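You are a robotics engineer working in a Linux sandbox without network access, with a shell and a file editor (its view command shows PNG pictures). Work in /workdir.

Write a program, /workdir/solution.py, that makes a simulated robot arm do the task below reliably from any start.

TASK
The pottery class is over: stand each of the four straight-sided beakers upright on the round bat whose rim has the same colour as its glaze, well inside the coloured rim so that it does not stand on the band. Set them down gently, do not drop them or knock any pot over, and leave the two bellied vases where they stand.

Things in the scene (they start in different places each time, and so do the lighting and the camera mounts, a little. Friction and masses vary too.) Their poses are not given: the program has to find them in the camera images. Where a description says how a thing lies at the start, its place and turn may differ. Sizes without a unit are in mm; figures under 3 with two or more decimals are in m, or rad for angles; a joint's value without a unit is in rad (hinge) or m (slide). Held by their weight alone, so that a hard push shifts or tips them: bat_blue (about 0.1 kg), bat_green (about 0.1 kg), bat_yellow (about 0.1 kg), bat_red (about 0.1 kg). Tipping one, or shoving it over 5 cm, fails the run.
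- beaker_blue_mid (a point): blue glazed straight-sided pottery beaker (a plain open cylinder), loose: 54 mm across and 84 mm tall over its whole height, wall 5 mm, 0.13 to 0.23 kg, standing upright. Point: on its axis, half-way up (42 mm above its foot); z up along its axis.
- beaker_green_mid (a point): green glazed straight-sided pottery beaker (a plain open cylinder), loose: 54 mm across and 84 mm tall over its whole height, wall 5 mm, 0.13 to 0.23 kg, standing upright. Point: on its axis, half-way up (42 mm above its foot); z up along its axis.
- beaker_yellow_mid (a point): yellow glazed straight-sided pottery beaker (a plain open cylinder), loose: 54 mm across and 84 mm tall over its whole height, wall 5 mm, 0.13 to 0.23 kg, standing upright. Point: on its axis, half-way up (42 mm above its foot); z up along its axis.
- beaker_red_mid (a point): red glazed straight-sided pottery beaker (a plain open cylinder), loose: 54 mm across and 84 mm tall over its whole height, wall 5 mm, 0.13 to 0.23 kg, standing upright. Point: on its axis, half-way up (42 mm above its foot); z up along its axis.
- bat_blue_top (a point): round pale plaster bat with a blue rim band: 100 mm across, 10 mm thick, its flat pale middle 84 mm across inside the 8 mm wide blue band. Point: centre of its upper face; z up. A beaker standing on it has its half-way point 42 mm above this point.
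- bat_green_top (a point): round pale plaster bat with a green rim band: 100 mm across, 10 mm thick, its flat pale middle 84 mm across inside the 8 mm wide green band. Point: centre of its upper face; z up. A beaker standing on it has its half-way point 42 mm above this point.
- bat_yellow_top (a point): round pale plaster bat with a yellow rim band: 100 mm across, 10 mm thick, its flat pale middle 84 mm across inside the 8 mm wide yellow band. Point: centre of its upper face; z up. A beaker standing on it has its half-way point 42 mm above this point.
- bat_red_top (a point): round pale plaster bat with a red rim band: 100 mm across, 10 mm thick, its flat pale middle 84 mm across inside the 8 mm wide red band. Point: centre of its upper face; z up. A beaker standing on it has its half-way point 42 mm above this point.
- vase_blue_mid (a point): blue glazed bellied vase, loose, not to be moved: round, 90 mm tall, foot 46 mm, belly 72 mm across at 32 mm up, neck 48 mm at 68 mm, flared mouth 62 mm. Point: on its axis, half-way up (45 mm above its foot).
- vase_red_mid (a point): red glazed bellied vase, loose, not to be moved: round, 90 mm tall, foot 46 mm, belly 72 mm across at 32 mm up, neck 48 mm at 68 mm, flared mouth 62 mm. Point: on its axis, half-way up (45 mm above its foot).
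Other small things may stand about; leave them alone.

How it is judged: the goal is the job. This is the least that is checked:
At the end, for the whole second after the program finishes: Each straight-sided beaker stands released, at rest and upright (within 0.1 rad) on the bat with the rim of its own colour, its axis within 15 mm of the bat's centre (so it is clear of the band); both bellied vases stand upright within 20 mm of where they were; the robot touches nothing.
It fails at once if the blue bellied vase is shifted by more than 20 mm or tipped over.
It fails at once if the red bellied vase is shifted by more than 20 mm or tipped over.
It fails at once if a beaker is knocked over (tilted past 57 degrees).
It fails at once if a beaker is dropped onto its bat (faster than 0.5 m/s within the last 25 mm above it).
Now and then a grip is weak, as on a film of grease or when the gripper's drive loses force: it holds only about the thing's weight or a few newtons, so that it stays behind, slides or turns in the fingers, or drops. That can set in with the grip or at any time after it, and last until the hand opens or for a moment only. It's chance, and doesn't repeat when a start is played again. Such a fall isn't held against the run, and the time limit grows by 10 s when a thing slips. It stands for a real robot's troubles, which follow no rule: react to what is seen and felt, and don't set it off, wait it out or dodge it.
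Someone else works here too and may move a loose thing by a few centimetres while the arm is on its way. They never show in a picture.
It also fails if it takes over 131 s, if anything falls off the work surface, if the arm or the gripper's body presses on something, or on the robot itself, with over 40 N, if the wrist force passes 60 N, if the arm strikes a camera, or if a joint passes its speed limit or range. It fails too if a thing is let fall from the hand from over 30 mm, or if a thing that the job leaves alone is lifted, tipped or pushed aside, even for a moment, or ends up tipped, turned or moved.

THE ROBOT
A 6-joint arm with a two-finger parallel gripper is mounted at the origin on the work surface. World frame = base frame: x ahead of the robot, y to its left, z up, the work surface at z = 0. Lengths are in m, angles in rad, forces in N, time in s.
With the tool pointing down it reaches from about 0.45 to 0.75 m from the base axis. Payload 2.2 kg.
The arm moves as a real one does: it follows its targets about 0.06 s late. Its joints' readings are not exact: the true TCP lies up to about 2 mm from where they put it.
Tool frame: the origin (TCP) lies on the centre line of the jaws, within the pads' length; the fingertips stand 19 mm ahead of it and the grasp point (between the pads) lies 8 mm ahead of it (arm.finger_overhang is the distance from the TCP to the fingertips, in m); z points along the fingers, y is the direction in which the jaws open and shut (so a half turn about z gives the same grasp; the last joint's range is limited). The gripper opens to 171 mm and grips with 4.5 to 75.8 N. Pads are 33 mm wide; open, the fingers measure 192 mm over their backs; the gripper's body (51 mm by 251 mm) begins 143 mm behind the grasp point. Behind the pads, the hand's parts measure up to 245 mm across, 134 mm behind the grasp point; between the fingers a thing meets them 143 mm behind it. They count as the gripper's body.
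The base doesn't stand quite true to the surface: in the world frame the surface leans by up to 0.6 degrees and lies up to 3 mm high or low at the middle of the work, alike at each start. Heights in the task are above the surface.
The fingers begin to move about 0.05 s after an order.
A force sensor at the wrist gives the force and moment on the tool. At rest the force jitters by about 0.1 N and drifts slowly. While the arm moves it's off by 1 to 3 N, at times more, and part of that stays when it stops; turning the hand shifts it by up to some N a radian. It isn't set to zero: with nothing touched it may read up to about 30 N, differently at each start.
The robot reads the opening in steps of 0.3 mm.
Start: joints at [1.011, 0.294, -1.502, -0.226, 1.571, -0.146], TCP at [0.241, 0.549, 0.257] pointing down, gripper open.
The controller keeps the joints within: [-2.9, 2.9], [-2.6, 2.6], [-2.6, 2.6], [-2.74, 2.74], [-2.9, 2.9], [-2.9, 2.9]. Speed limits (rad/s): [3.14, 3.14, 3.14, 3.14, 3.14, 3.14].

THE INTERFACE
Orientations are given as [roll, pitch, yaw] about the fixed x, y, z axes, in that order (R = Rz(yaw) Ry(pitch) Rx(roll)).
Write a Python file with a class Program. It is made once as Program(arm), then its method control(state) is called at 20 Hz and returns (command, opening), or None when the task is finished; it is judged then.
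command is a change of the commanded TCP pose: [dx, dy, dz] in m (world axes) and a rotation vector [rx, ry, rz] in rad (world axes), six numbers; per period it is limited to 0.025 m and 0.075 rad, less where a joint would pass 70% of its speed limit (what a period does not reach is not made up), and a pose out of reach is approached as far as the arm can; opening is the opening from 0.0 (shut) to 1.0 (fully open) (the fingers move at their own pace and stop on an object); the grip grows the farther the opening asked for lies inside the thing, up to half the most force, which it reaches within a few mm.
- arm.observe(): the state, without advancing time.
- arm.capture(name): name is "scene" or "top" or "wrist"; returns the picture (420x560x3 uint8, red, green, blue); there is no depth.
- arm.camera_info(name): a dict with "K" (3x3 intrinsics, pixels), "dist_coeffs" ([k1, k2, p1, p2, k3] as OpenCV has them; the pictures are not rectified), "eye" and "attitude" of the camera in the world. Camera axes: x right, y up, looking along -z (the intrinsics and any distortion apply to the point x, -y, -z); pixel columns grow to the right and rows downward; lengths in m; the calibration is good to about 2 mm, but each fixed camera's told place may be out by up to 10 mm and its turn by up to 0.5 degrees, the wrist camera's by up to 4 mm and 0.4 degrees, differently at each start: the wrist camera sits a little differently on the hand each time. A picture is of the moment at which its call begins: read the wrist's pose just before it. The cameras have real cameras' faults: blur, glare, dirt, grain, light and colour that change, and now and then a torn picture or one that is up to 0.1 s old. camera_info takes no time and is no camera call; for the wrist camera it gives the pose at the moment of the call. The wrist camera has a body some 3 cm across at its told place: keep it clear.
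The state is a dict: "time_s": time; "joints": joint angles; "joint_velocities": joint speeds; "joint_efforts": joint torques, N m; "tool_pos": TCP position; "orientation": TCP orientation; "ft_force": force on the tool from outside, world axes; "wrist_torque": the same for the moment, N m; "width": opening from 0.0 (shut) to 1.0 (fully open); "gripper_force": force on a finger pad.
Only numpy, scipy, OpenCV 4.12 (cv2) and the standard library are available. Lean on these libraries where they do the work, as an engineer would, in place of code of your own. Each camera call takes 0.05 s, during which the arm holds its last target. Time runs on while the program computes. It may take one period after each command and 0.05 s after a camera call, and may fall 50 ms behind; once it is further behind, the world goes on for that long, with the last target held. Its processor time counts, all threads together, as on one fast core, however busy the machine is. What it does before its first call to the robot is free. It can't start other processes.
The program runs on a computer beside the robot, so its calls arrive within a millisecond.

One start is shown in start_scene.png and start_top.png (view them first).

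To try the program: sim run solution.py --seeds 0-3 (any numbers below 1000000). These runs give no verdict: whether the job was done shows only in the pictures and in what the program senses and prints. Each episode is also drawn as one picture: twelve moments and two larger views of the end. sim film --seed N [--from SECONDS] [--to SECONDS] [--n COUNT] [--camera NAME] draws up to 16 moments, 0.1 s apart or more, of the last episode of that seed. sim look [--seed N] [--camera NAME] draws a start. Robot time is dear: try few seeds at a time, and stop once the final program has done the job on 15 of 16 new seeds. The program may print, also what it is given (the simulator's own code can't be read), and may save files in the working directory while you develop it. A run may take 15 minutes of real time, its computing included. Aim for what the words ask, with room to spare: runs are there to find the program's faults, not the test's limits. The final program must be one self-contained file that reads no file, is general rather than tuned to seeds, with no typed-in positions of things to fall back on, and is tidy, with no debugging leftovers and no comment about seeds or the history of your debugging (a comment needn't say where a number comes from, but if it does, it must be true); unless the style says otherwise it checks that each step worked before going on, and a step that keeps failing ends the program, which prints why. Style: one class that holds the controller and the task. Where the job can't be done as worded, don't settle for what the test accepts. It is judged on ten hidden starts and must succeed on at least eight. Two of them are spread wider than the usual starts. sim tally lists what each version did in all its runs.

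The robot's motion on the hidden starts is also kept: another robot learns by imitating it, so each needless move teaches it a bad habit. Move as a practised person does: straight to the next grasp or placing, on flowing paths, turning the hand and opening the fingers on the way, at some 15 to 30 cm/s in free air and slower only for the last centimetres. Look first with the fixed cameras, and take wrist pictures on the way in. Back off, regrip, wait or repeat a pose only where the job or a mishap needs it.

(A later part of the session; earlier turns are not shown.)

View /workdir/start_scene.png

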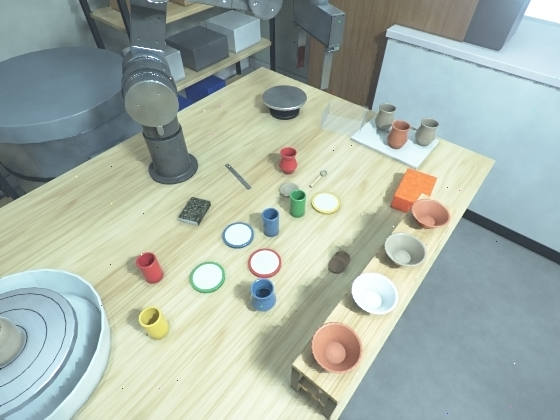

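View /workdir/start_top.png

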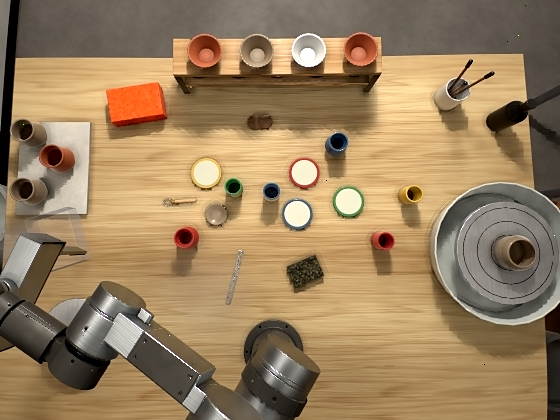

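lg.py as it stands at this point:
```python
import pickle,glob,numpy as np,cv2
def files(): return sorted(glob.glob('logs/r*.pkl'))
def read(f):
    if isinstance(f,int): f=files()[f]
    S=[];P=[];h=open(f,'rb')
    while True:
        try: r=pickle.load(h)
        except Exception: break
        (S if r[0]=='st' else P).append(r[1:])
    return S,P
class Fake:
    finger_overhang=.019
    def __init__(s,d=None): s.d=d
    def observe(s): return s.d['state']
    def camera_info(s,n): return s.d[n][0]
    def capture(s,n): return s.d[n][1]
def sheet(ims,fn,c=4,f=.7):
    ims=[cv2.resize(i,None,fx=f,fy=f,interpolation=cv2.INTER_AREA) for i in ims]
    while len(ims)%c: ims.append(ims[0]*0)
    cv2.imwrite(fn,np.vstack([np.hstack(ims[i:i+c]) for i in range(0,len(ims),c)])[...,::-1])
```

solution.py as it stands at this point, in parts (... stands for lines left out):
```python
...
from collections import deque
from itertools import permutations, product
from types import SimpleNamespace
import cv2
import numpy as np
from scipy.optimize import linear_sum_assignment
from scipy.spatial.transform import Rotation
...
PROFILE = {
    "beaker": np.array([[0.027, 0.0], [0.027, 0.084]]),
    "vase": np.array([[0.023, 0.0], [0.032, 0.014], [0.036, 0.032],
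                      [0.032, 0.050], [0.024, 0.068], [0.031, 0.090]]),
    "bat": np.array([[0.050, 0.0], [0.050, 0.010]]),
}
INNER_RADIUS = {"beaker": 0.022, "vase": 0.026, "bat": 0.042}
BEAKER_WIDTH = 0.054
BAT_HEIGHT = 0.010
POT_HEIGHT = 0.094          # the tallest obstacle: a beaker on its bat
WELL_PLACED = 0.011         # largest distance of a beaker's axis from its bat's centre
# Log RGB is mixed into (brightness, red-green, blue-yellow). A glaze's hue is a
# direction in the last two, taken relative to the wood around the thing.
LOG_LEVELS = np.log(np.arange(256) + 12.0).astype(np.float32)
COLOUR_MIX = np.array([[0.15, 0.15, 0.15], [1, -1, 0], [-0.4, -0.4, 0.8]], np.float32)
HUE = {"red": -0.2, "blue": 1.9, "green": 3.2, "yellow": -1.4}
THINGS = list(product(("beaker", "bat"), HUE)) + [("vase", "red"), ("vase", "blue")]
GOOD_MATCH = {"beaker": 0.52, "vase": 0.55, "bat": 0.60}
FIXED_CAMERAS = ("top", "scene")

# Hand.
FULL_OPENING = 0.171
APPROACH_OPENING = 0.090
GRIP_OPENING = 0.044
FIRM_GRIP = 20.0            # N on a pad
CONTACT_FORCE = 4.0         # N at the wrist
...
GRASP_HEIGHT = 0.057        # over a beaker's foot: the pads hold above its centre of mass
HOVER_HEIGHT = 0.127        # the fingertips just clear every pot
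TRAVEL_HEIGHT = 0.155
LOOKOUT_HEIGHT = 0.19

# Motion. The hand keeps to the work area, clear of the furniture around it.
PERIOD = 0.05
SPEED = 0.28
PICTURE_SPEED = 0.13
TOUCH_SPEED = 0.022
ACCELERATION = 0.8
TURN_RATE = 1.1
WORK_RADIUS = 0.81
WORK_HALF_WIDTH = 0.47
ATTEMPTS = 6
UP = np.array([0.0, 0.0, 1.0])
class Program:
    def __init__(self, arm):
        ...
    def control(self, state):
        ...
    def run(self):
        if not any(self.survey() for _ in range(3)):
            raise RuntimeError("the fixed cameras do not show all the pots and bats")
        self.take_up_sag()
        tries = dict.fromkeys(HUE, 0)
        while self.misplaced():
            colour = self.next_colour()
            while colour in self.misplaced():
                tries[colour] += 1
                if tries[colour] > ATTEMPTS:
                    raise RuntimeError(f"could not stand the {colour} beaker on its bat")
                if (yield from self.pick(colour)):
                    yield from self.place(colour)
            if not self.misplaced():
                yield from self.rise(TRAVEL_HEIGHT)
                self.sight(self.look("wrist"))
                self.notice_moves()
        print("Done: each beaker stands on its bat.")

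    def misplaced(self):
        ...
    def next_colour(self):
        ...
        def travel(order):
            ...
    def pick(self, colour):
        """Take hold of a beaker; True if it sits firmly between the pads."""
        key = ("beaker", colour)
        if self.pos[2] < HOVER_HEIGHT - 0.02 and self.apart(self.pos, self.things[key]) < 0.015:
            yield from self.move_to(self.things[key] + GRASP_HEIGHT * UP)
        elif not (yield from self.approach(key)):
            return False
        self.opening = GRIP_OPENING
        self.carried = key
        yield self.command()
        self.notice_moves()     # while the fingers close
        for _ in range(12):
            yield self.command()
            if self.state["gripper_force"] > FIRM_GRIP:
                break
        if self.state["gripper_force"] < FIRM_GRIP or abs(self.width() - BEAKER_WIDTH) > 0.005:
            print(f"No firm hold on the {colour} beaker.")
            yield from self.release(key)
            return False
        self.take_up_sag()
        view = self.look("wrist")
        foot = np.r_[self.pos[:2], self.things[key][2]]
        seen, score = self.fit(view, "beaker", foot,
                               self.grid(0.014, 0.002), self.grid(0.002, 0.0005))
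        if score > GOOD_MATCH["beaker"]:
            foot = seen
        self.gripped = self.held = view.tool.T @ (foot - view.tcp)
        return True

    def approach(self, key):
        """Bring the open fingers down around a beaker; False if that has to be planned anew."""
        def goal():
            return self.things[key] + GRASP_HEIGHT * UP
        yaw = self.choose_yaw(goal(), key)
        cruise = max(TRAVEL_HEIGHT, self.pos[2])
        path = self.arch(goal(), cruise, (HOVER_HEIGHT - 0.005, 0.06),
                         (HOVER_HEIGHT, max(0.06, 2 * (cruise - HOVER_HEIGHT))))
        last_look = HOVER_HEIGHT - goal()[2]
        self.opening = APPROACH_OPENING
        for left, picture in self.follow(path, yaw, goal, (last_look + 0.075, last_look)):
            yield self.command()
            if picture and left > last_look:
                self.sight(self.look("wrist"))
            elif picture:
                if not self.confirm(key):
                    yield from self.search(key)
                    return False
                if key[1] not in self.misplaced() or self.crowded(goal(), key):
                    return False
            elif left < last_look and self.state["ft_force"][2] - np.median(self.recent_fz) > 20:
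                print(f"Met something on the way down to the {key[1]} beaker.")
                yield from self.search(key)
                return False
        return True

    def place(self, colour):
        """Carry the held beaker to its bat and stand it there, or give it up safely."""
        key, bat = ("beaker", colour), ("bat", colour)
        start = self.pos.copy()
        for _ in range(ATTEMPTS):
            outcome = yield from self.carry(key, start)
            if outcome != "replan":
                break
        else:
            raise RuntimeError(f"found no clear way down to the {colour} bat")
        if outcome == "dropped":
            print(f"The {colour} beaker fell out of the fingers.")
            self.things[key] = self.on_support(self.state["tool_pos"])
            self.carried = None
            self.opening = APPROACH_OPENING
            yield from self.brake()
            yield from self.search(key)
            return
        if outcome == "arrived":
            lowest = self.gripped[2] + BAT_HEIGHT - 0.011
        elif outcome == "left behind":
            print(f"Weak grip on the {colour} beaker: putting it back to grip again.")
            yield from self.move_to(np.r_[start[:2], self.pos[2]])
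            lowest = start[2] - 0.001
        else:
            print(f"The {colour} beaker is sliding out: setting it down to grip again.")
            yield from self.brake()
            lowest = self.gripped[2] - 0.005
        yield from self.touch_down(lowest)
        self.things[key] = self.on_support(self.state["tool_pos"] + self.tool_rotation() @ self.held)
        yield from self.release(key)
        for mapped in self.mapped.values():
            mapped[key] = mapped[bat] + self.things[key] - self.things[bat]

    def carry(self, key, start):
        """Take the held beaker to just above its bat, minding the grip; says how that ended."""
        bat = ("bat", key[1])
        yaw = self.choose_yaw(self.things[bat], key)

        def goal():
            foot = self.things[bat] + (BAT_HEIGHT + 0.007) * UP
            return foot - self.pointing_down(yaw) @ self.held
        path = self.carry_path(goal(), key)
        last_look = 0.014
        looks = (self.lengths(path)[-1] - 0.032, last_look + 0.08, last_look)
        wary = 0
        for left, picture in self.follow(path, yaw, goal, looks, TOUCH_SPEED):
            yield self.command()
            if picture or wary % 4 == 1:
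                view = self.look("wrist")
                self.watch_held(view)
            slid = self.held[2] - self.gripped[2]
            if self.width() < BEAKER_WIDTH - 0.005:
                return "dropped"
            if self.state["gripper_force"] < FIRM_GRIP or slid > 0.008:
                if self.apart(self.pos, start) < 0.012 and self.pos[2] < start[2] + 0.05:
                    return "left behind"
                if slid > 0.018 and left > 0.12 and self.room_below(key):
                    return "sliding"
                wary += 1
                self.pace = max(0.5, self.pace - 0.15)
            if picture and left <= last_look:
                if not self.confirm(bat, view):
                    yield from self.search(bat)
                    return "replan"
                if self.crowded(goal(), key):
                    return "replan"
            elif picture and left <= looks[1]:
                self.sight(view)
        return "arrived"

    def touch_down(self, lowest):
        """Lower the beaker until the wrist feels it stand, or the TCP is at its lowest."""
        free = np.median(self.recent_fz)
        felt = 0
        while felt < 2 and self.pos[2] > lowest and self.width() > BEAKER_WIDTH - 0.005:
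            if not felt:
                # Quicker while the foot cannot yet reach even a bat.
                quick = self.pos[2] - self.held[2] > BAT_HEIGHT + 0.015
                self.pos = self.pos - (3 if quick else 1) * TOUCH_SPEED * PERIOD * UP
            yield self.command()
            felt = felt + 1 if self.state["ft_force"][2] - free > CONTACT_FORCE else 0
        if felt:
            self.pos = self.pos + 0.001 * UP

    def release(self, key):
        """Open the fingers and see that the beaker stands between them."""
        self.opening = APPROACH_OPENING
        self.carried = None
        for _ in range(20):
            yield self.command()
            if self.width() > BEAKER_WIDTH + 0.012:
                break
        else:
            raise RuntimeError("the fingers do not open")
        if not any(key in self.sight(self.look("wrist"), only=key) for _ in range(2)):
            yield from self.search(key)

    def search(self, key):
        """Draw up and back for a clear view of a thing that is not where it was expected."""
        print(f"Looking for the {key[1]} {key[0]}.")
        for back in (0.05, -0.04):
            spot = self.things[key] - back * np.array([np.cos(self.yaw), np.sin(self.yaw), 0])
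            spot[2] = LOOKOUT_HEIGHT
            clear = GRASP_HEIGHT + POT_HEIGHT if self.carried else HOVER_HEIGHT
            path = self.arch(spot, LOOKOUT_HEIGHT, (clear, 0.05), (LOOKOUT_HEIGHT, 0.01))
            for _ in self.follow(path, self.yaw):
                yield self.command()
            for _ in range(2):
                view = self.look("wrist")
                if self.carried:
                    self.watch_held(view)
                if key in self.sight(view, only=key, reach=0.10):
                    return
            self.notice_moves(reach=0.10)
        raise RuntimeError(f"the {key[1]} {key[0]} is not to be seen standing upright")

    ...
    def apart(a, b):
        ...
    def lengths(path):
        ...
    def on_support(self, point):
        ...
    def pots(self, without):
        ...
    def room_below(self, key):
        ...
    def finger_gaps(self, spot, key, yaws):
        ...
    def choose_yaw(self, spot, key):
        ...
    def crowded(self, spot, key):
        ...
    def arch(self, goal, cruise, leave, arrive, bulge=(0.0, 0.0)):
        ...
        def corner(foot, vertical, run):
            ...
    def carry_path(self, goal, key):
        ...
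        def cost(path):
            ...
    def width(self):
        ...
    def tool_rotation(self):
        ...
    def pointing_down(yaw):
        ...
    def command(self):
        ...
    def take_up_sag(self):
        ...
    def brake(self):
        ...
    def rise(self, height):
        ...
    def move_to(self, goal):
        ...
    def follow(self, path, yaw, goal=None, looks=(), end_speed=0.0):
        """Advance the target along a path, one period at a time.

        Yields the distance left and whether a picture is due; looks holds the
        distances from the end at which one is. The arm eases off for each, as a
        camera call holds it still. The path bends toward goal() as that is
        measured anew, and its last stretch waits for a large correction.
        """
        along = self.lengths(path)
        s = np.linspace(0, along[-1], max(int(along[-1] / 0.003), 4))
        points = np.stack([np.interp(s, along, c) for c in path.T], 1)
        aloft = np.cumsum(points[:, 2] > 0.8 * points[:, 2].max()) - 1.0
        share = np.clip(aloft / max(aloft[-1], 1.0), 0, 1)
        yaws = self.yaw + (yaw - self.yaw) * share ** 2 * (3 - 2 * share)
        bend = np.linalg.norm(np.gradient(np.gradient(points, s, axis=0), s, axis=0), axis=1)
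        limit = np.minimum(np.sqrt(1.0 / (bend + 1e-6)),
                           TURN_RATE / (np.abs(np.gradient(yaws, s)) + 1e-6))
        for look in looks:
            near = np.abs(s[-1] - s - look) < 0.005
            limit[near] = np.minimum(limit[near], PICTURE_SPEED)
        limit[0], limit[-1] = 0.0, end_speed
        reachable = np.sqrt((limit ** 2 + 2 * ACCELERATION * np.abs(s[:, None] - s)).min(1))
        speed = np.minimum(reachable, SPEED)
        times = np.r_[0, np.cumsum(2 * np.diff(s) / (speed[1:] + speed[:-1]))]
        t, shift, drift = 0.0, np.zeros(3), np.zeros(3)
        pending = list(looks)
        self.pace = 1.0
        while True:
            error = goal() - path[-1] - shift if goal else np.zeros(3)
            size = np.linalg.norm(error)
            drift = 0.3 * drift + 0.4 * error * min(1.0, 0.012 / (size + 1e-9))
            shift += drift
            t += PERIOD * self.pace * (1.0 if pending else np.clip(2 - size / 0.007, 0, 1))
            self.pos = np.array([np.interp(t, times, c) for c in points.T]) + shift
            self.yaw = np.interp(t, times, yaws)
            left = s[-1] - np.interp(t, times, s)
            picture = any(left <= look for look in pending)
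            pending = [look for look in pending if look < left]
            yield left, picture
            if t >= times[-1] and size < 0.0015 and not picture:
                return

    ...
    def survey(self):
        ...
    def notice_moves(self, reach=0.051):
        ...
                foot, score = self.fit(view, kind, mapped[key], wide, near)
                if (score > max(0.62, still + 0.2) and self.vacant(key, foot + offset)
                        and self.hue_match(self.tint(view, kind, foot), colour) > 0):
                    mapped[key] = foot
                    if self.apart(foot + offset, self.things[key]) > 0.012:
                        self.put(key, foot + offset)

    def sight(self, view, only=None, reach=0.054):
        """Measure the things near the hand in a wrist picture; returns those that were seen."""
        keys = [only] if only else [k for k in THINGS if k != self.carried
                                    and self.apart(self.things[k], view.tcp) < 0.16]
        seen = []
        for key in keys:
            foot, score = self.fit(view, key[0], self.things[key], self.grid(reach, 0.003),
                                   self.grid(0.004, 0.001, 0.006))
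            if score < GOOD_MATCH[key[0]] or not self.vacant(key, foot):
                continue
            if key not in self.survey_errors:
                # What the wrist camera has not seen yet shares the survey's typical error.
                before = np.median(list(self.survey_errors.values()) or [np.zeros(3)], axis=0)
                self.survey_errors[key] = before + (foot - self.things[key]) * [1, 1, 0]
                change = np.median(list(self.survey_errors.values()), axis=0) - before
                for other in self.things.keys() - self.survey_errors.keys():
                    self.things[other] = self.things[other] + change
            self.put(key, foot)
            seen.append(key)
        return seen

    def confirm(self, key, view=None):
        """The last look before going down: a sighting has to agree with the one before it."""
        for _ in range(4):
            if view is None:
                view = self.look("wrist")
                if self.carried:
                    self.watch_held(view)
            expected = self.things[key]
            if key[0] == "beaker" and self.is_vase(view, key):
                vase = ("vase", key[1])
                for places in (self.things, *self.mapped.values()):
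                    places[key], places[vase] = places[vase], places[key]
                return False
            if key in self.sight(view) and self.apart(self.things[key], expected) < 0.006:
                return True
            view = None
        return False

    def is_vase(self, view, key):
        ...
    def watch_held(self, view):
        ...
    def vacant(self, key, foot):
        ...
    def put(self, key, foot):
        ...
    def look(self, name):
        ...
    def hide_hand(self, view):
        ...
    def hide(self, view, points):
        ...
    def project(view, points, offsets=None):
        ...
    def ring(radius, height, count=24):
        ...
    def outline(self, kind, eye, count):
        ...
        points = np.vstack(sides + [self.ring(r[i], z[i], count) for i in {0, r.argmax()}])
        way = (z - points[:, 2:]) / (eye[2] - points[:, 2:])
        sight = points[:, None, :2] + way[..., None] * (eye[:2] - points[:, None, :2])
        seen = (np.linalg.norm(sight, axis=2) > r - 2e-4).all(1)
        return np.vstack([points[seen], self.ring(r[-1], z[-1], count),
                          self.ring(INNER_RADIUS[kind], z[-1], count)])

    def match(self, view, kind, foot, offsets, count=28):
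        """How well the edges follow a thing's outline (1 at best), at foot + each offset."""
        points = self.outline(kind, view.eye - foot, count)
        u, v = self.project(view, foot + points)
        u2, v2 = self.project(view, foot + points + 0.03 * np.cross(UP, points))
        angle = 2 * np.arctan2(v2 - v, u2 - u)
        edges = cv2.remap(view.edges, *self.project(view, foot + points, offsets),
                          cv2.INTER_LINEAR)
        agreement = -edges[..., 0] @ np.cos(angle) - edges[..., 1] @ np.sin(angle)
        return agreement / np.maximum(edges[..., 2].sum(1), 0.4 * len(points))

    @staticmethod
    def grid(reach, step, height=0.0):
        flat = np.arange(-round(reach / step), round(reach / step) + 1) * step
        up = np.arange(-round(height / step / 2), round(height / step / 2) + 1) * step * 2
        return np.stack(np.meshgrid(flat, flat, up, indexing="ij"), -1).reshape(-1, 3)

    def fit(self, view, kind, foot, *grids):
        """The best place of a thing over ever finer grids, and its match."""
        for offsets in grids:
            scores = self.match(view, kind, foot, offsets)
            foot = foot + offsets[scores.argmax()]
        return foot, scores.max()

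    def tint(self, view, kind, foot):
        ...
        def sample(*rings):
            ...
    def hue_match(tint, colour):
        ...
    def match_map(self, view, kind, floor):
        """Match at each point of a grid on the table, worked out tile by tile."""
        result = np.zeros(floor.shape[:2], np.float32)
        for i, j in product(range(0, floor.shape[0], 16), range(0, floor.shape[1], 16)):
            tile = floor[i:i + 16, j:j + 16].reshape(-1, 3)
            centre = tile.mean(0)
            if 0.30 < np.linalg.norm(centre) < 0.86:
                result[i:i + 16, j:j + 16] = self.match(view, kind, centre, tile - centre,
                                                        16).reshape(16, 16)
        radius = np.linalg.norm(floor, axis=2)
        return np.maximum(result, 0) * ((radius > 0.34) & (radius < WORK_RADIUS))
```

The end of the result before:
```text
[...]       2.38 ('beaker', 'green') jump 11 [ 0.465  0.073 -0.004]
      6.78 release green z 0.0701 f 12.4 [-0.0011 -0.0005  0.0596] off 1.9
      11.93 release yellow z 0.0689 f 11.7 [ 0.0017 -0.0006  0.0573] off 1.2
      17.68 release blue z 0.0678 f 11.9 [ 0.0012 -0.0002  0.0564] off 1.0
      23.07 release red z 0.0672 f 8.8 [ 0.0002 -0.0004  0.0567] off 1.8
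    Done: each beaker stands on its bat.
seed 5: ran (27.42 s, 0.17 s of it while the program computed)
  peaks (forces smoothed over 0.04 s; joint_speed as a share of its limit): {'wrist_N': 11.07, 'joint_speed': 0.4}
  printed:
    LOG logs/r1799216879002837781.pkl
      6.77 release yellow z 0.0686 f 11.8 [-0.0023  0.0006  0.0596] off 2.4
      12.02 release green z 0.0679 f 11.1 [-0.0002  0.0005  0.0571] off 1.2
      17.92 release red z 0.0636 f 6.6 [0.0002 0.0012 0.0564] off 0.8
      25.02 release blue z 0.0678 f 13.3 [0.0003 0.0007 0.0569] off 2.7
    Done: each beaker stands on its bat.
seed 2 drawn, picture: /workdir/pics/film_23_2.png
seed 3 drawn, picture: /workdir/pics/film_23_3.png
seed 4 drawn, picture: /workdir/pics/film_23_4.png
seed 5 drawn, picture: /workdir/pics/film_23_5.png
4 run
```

```bash
cd /workdir; cat > e4.py <<'E'
from lg import *
import solution as S,sys
def view(p,pic):
    p.arm.d={pic[0]:(pic[1],pic[3]),'state':pic[2]};return p.look(pic[0])
def draw(pic):
    p=S.Program(Fake({'state':pic[2]}));v=view(p,pic);im=pic[3].copy()
    for k,x in pic[4].items():
        if pic[0]!='wrist' or p.apart(x,v.tcp)<.2:
            for u,w in zip(*p.project(v,x+p.outline(k[0],v.eye-x,28))): cv2.circle(im,(int(round(u)),int(round(w))),1,(255,0,255),-1)
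    cv2.putText(im,'%.2f'%pic[2]['time_s'],(5,25),0,.8,(255,255,255),2)
    return im
if __name__=='__main__':
    _,P=read(sys.argv[1]);a,b=map(float,sys.argv[2:4])
    sheet([draw(q) for q in P if a<=q[2]['time_s']<=b],'a.png',3,.9)
E
python3 e4.py logs/r1799216879262301149.pkl 17.3 19.6
cat > pl.py <<'E'
from lg import *
import sys
o=[]
for f in sys.argv[1:]:
    St,P=read(f if '/' in f else int(f));t=np.array([s[0]['time_s'] for s in St]);x=np.array([s[0]['tool_pos'] for s in St]);yw=np.array([s[2] for s in St]);w=np.array([s[0]['width'] for s in St])
    v=np.linalg.norm(np.diff(x,axis=0),axis=1)/np.diff(t)
    im=np.full((400,1800,3),255,'u1');T=1380/t[-1]
    for y,c in((np.r_[0,v]*1000,(255,0,0)),(x[:,2]*1000,(0,0,255)),(w*171,(0,160,0)),(yw*40+300,(0,0,0))):
        cv2.polylines(im,[np.c_[t*T,395-y].astype('i4')],False,c,1,cv2.LINE_AA)
    for q in P: cv2.line(im,(int(q[2]['time_s']*T),390),(int(q[2]['time_s']*T),400),(0,0,0))
    f2=lambda p:np.c_[1600-p[:,1]*400,420-p[:,0]*400].astype('i4')
    for k,p in St[1][5].items(): cv2.circle(im,tuple(map(int,f2(p[None])[0])),int(400*{'bat':.05,'beaker':.027,'vase':.036}[k[0]]),{'red':(255,0,0),'blue':(0,0,255),'green':(0,180,0),'yellow':(220,200,0)}[k[1]],1 if k[0]=='bat' else -1)
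    for i in range(len(x)-1): cv2.line(im,*[tuple(map(int,q)) for q in f2(x[i:i+2])],(0,0,0) if w[i]<.34 else (170,170,170),1,cv2.LINE_AA)
    o.append(im)
cv2.imwrite('b.png',np.vstack(o)[...,::-1])
E
python3 pl.py -1 -2 -3 -4
```

View /workdir/a.png

View /workdir/b.png

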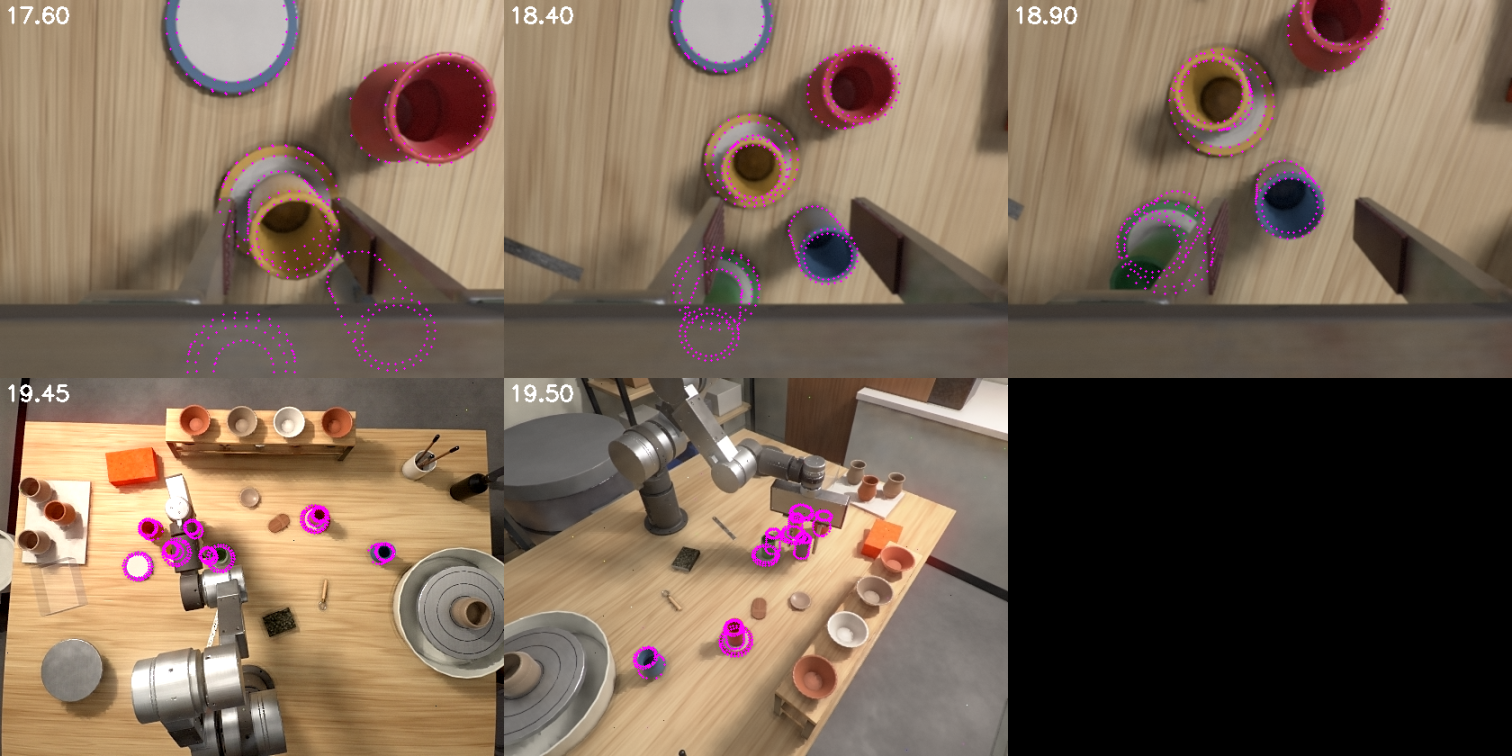

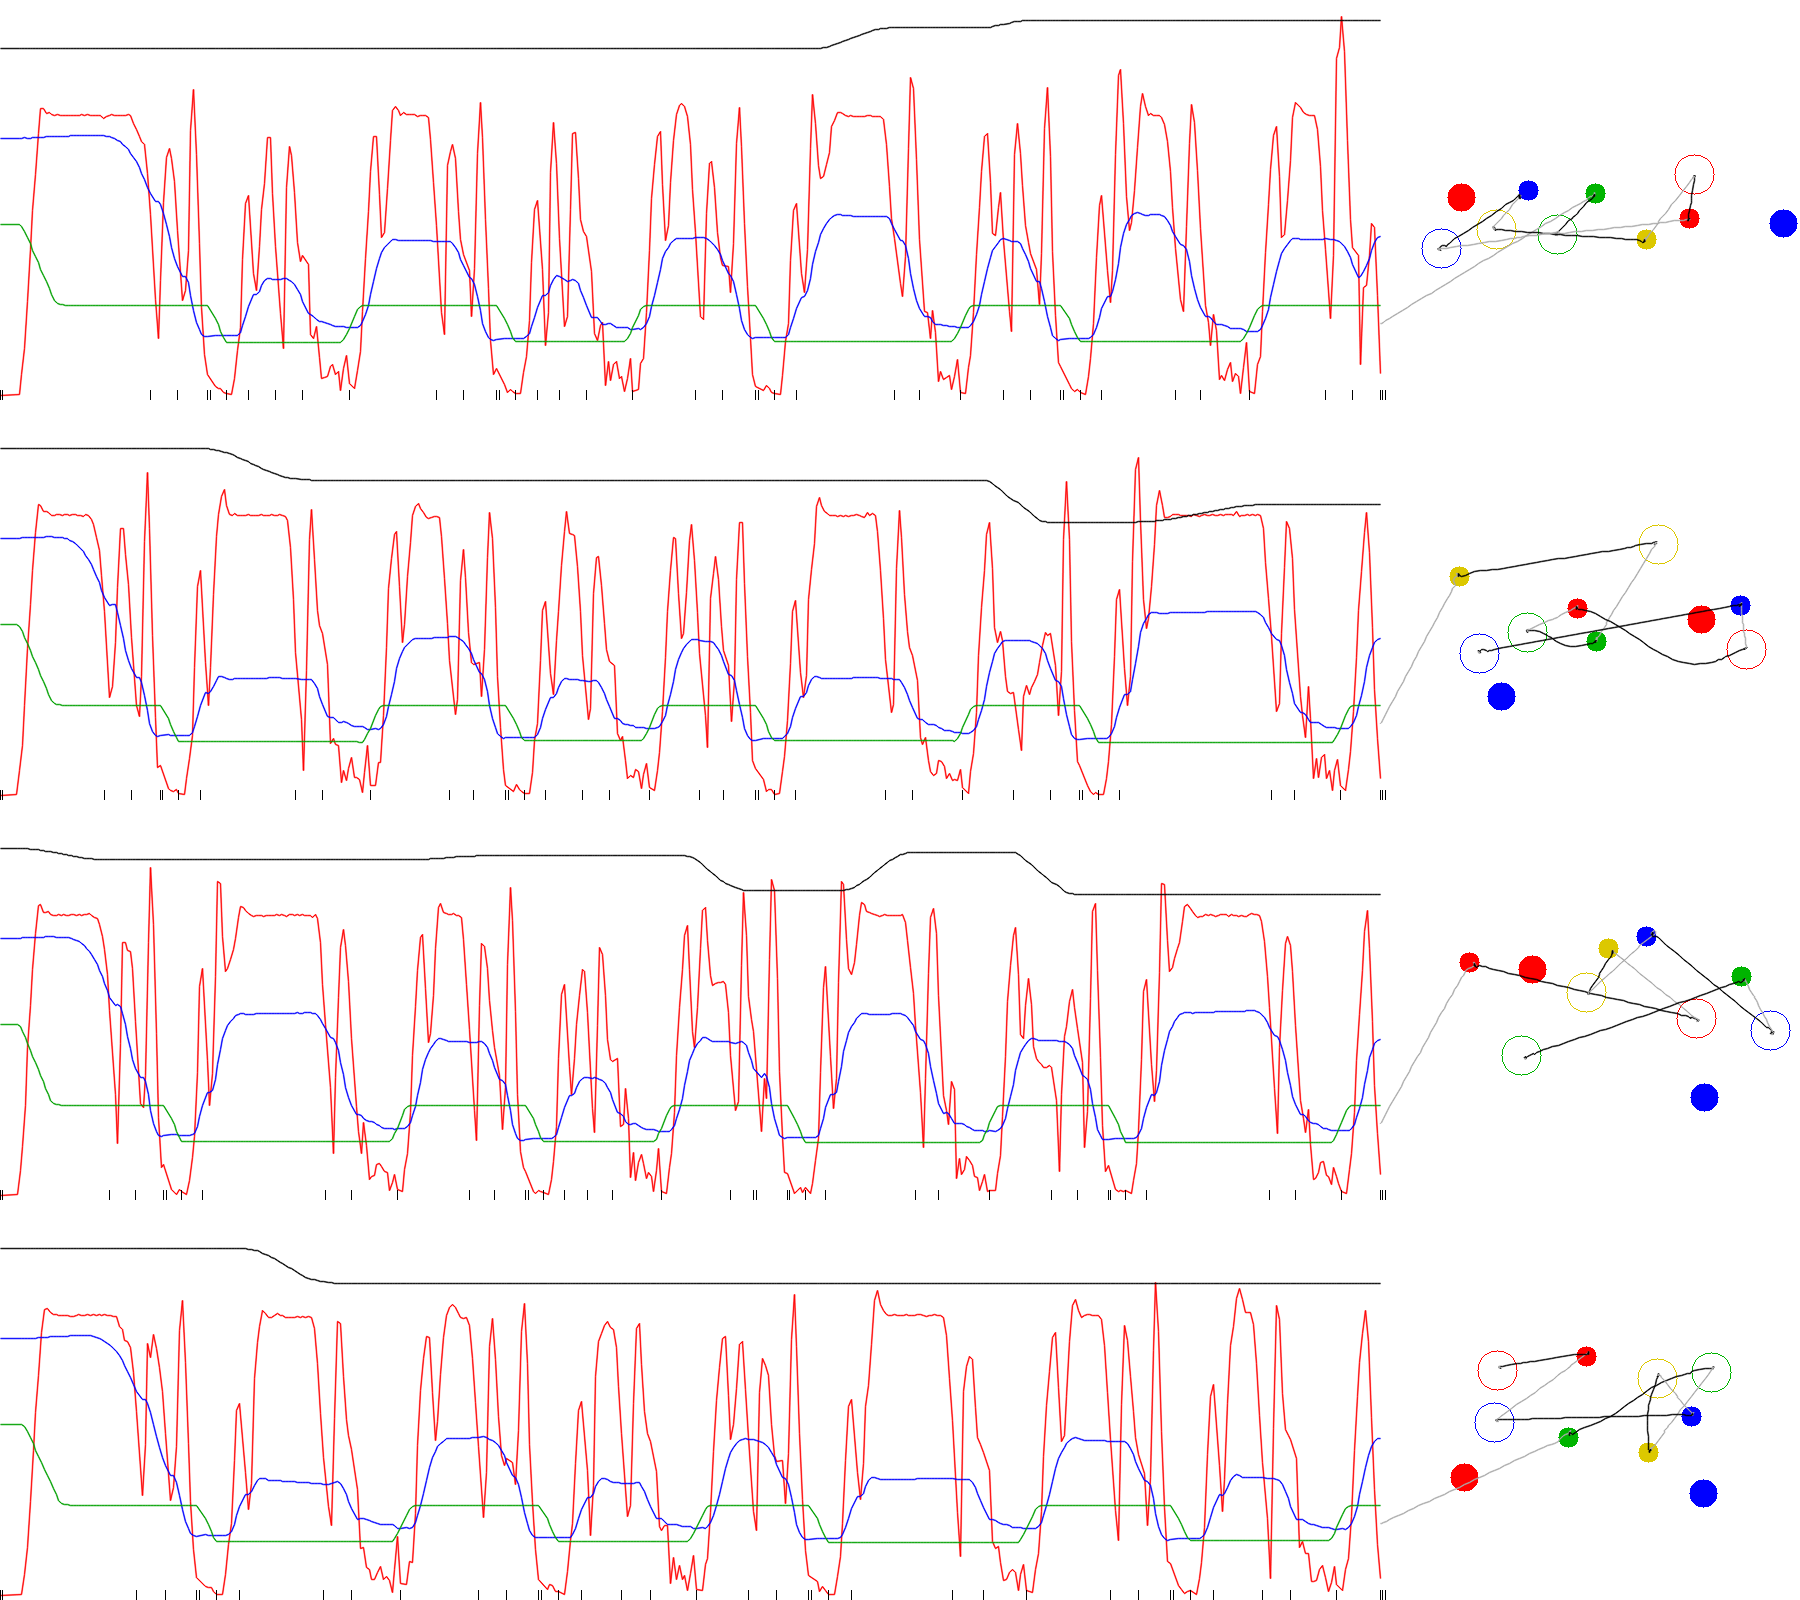

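```bash
cd /workdir; cat > e5.py <<'E'
from lg import *
np.set_printoptions(precision=3,suppress=True,linewidth=200)
A=[];B=[];N=9
for f in files()[-4:]:
    St,P=read(f);t=np.array([s[0]['time_s'] for s in St]);x=np.array([s[0]['tool_pos'] for s in St]);c=np.array([s[1] for s in St])
    for i in range(N+3,len(t)-2):
        if abs(t[i+1]-t[i]-.05)>.002 or t[i]<1: continue
        # command j is sent at t[j+1]-0.05
        sent=t[1:]-.05
        u=np.zeros((N,3));ok=True
        for j in range(i-N,i+1):
            k=(sent[i]-sent[j])/.05
            if abs(k-round(k))>.1: ok=False
            if round(k)<N: u[round(k)]=c[j]-c[j-1]
        if ok: A+=list(u.T);B+=list(x[i+1]-x[i])
h=np.linalg.lstsq(np.array(A),np.array(B),rcond=None)[0];print(h,h.sum(),np.std(np.array(A)@h-B))
for name,d in (('hold',[0,0,-1,0,0]),('half',[0,.5,-1,.5,0]),('q',[0,.25,-1,.25,0]),('after',[0,0,-1,.5,0]),('ramp',[0,-.3,-1,-.3,0]),('third',[0,.35,-1,.35,0])):
    r=np.convolve(d,h);print(name,r[:10],'dv',np.abs(np.diff(r)).max().round(2),(np.diff(r)**2).sum().round(2))
E
python3 e5.py
```

```text
[ 0.116  0.233  0.753  0.256 -0.171 -0.205 -0.067  0.035  0.052] 1.0024047263238358 0.0009566254124406153
hold [ 0.     0.    -0.116 -0.233 -0.753 -0.256  0.171  0.205  0.067 -0.035] dv 0.52 0.76
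half [ 0.     0.058  0.     0.202 -0.509  0.035  0.197  0.086 -0.018 -0.042] dv 0.71 0.9
q [ 0.     0.029 -0.058 -0.016 -0.631 -0.11   0.184  0.145  0.025 -0.038] dv 0.62 0.77
after [ 0.     0.    -0.116 -0.175 -0.637  0.121  0.299  0.119 -0.035 -0.068] dv 0.76 0.9
ramp [ 0.    -0.035 -0.186 -0.494 -0.9   -0.431  0.156  0.277  0.118 -0.03 ] dv 0.59 0.91
third [ 0.     0.041 -0.035  0.071 -0.582 -0.052  0.189  0.122  0.008 -0.04 ] dv 0.65 0.81
```

```bash
cd /workdir; python3 - <<'E'
s=open('solution.py').read()
def R(a,b):
    global s
    assert s.count(a)>=1,a
    s=s.replace(a,b)
a=s.index('    def sight(');b=s.index('    def confirm(')
s=s[:a]+'''    def sight(self, view, target, others=True, reach=0.054):
        """Measure a thing, and those around it, in a wrist picture; True if it was seen."""
        unsettled = self.misplaced()
        around = [k for k in THINGS if others and k not in (target, self.carried)
                  and (k[0] == "vase" or k[1] in unsettled)
                  and self.apart(self.things[k], view.tcp) < 0.16]
        seen = {}
        for key in [target] + around:
            foot, score = self.fit(view, key[0], self.things[key], self.grid(reach, 0.003),
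                                   self.grid(0.004, 0.001, 0.006),
                                   least_shown=LEAST_SHOWN[key[0]] if key == target else 0.8)
            if score > GOOD_MATCH[key[0]] and self.vacant(key, foot):
                seen[key] = foot
        # What the wrist camera has not seen yet shares the survey's typical error.
        before = self.survey_error()
        for key in seen.keys() - self.survey_errors.keys():
            self.survey_errors[key] = before + (seen[key] - self.things[key]) * [1, 1, 0]
        for key in self.things.keys() - self.survey_errors.keys():
            self.things[key] = self.things[key] + self.survey_error() - before
        for key, foot in seen.items():
            self.put(key, foot)
        return target in seen

    def survey_error(self):
        """The median error of the survey; one too large for the cameras is a moved thing."""
        errors = [e for e in self.survey_errors.values() if np.linalg.norm(e) < 0.024]
        return np.median(errors, axis=0) if errors else np.zeros(3)

'''+s[b:]
R('''if key in self.sight(view) and self.apart''','''if self.sight(view, key) and self.apart''')
R('''                self.sight(self.look("wrist"))
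                self.notice_moves()''','''                view = self.look("wrist")
                for kind in ("bat", "beaker"):
                    self.sight(view, (kind, colour), others=False)
                self.notice_moves()''')
R('''self.sight(self.look("wrist"))''','''self.sight(self.look("wrist"), key)''')
R('''                self.sight(view)
''','''                self.sight(view, bat)
''')
R('key in self.sight(self.look("wrist"), only=key)','self.sight(self.look("wrist"), key, others=False)')
R('key in self.sight(view, only=key, reach=0.10)','self.sight(view, key, others=False, reach=0.10)')
R('''FIXED_CAMERAS =''','''LEAST_SHOWN = {"beaker": 0.65, "bat": 0.4}      # share of the outline that a match counts on
FIXED_CAMERAS =''')
R('def match(self, view, kind, foot, offsets, count=28):','def match(self, view, kind, foot, offsets, least_shown=0.4, count=28):')
R('0.4 * len(points)','least_shown * len(points)')
R('''                                                        16).reshape''','''                                                        count=16).reshape''')
R('def fit(self, view, kind, foot, *grids):','def fit(self, view, kind, foot, *grids, least_shown=0.4):')
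R('scores = self.match(view, kind, foot, offsets)','scores = self.match(view, kind, foot, offsets, least_shown)')
R('''        self.opening = APPROACH_OPENING
        for left, picture in self.follow(path, yaw, goal, (last_look + 0.075, last_look)):
''','''        # An early look is only needed while the survey's error is still unknown.
        looks = (last_look,) if self.survey_errors else (last_look + 0.06, last_look)
        self.opening = APPROACH_OPENING
        for left, picture in self.follow(path, yaw, goal, looks):
''')
R('''        for look in looks:
            near = np.abs(s[-1] - s - look) < 0.005
            limit[near] = np.minimum(limit[near], PICTURE_SPEED)
''','''        ends = (s < 0.07) | (s > s[-1] - max([0.09] + [look for look in looks if look < 0.14]))
        limit[ends] = np.minimum(limit[ends], NEAR_SPEED)
        for look in looks:
            near = np.abs(s[-1] - s - look) < 0.005
            limit[near] = np.minimum(limit[near], PICTURE_SPEED)
''')
R('PICTURE_SPEED = 0.13','NEAR_SPEED = 0.17\nPICTURE_SPEED = 0.14')
R('last_look + 0.08, last_look','last_look + 0.07, last_look')
R('''            if not felt:
                # Quicker''','''            if felt:
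                self.pos = self.pos + 0.001 * UP    # the arm lags: take back part of its lead
            else:
                # Quicker''')
R('''        if felt:
            self.pos = self.pos + 0.001 * UP

''','''
''')
open('solution.py','w').write(s)
E
cat solution.py logtail.py > dev.py; sim run dev.py --seeds 7-14 | grep -vE "printed:|drawn"
```

```text
seed 7: ran (29.19 s, 0.14 s of it while the program computed)
  peaks (forces smoothed over 0.04 s; joint_speed as a share of its limit): {'wrist_N': 14.09, 'joint_speed': 0.36}
    LOG logs/r1799217064316924180.pkl
      2.39 ('beaker', 'red') jump 8 [0.586 0.198 0.002]
      2.39 ('vase', 'blue') jump 9 [0.508 0.292 0.004]
      7.69 release red z 0.0664 f 11.0 [-0.0019 -0.0016  0.0593] off 1.9
      14.79 release green z 0.0644 f 17.7 [ 0.0005 -0.0013  0.0567] off 3.3
      20.29 release yellow z 0.0667 f 17.1 [-0.0006 -0.0015  0.0571] off 3.2
      26.69 release blue z 0.0627 f 19.3 [-0.0005 -0.0015  0.0566] off 2.1
    Done: each beaker stands on its bat.
seed 8: ran (29.69 s, 0.14 s of it while the program computed)
  peaks (forces smoothed over 0.04 s; joint_speed as a share of its limit): {'wrist_N': 12.78, 'joint_speed': 0.48}; upsets: ['beaker_blue was moved 16 mm at 2.3 s']
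    LOG logs/r1799217064146524255.pkl
      2.19 ('beaker', 'green') jump 9 [ 0.595  0.307 -0.004]
      7.39 release green z 0.0671 f 13.5 [-0.0019 -0.0013  0.0596] off 1.1
      12.79 release red z 0.0648 f 18.2 [ 0.0002 -0.0015  0.0567] off 1.5
      15.49 ('beaker', 'blue') jump 17 [0.538 0.225 0.004]
      20.44 release blue z 0.0658 f 11.9 [-0.0018 -0.0012  0.0569] off 2.1
      27.24 release yellow z 0.0646 f 12.6 [-0.0008 -0.0011  0.0573] off 0.8
    Done: each beaker stands on its bat.
seed 9: ran (29.72 s, 0.12 s of it while the program computed)
  peaks (forces smoothed over 0.04 s; joint_speed as a share of its limit): {'wrist_N': 10.87, 'joint_speed': 0.38}; upsets: ['beaker_blue was moved 22 mm at 16.2 s']
    LOG logs/r1799217065031803100.pkl
      2.57 ('vase', 'blue') jump 9 [0.648 0.227 0.   ]
    Weak grip on the yellow beaker: putting it back to grip again.
      4.62 release yellow z 0.0574 f 0.9 [-0.0024  0.0012  0.0594] off 463.7
      8.67 release yellow z 0.0631 f 13.3 [-0.0018  0.001   0.0558] off 2.1
      13.97 release red z 0.0666 f 14.0 [-0.0012  0.001   0.058 ] off 2.4
      17.47 ('beaker', 'blue') jump 23 [ 0.526 -0.456  0.002]
      22.02 release blue z 0.0681 f 14.4 [-0.0021  0.0015  0.0574] off 1.4
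      27.27 release green z 0.0651 f 13.5 [-0.0006  0.0021  0.0567] off 2.5
    Done: each beaker stands on its bat.
seed 10: ran (28.86 s, 0.21 s of it while the program computed)
  peaks (forces smoothed over 0.04 s; joint_speed as a share of its limit): {'wrist_N': 10.51, 'joint_speed': 0.39}
    LOG logs/r1799217064289166271.pkl
      2.51 ('beaker', 'yellow') jump 10 [0.58  0.175 0.   ]
      2.51 ('beaker', 'green') jump 14 [ 0.513  0.112 -0.006]
      2.51 ('vase', 'red') jump 13 [ 0.665  0.28  -0.006]
      7.41 release yellow z 0.0673 f 14.9 [-0.0016 -0.0029  0.0595] off 1.4
      12.11 release red z 0.0682 f 11.5 [ 0.0014 -0.0036  0.0564] off 2.3
      18.71 release blue z 0.0640 f 13.8 [-0.0013 -0.0025  0.0576] off 0.6
      26.36 release green z 0.0649 f 11.1 [ 0.0008 -0.0023  0.0567] off 1.9
    Done: each beaker stands on its bat.
seed 11: ran (24.35 s, 0.2 s of it while the program computed)
  peaks (forces smoothed over 0.04 s; joint_speed as a share of its limit): {'wrist_N': 11.85, 'joint_speed': 0.41}
    LOG logs/r1799217135866962286.pkl
      1.95 ('beaker', 'green') jump 12 [ 0.458  0.267 -0.004]
      5.45 release green z 0.0710 f 8.2 [-0.      0.0008  0.0593] off 1.1
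      10.95 release yellow z 0.0654 f 14.6 [0.0002 0.0012 0.0573] off 2.0
      15.85 release blue z 0.0671 f 14.2 [0.0019 0.0011 0.0563] off 2.5
      21.90 release red z 0.0673 f 10.1 [0.     0.0009 0.0578] off 0.9
    Done: each beaker stands on its bat.
seed 12: ran (26.57 s, 0.22 s of it while the program computed)
  peaks (forces smoothed over 0.04 s; joint_speed as a share of its limit): {'wrist_N': 12.21, 'joint_speed': 0.4}
    LOG logs/r1799217136373073267.pkl
      1.62 ('bat', 'red') jump 9 [ 0.389  0.222 -0.004]
      7.62 release yellow z 0.0689 f 14.6 [-0.0033 -0.0005  0.0594] off 1.9
      12.07 release blue z 0.0681 f 12.1 [ 0.0013 -0.0006  0.0572] off 0.8
      18.87 release red z 0.0689 f 5.9 [ 0.0007 -0.0008  0.057 ] off 0.1
      24.07 release green z 0.0684 f 10.6 [ 0.0001 -0.0007  0.0565] off 2.7
    Done: each beaker stands on its bat.
seed 13: ran (28.79 s, 0.19 s of it while the program computed)
  peaks (forces smoothed over 0.04 s; joint_speed as a share of its limit): {'wrist_N': 12.4, 'joint_speed': 0.43}; upsets: ['beaker_blue was moved 32 mm at 7.8 s']
    LOG logs/r1799217137298774316.pkl
      1.84 ('bat', 'red') jump 9 [0.358 0.4   0.006]
      1.84 ('bat', 'blue') jump 8 [0.517 0.244 0.   ]
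      6.04 release yellow z 0.0712 f 15.0 [-0.0046  0.0017  0.0595] off 3.7
      12.19 release green z 0.0680 f 15.0 [-0.0003  0.0017  0.0565] off 4.2
      14.14 ('beaker', 'blue') jump 32 [ 0.381 -0.315  0.   ]
    Weak grip on the blue beaker: putting it back to grip again.
      16.09 release blue z 0.0554 f 0.4 [0.0003 0.0019 0.0572] off 577.0
      20.69 release blue z 0.0661 f 8.3 [-0.0001  0.0018  0.0539] off 2.0
      26.29 release red z 0.0661 f 15.2 [-0.004   0.0015  0.058 ] off 4.8
    Done: each beaker stands on its bat.
seed 14: ran (26.66 s, 0.31 s of it while the program computed)
  peaks (forces smoothed over 0.04 s; joint_speed as a share of its limit): {'wrist_N': 11.38, 'joint_speed': 0.44}
    LOG logs/r1799217149313844125.pkl
      2.71 ('beaker', 'blue') jump 15 [0.528 0.087 0.   ]
      6.96 release blue z 0.0673 f 15.0 [-0.0029  0.0004  0.0593] off 1.8
      13.26 release yellow z 0.0643 f 9.1 [0.0004 0.0006 0.0564] off 1.2
      18.11 release green z 0.0685 f 10.4 [0.0001 0.0009 0.0576] off 2.2
      24.21 release red z 0.0669 f 9.3 [-0.0013  0.0005  0.0566] off 1.9
    Done: each beaker stands on its bat.
8 run
```

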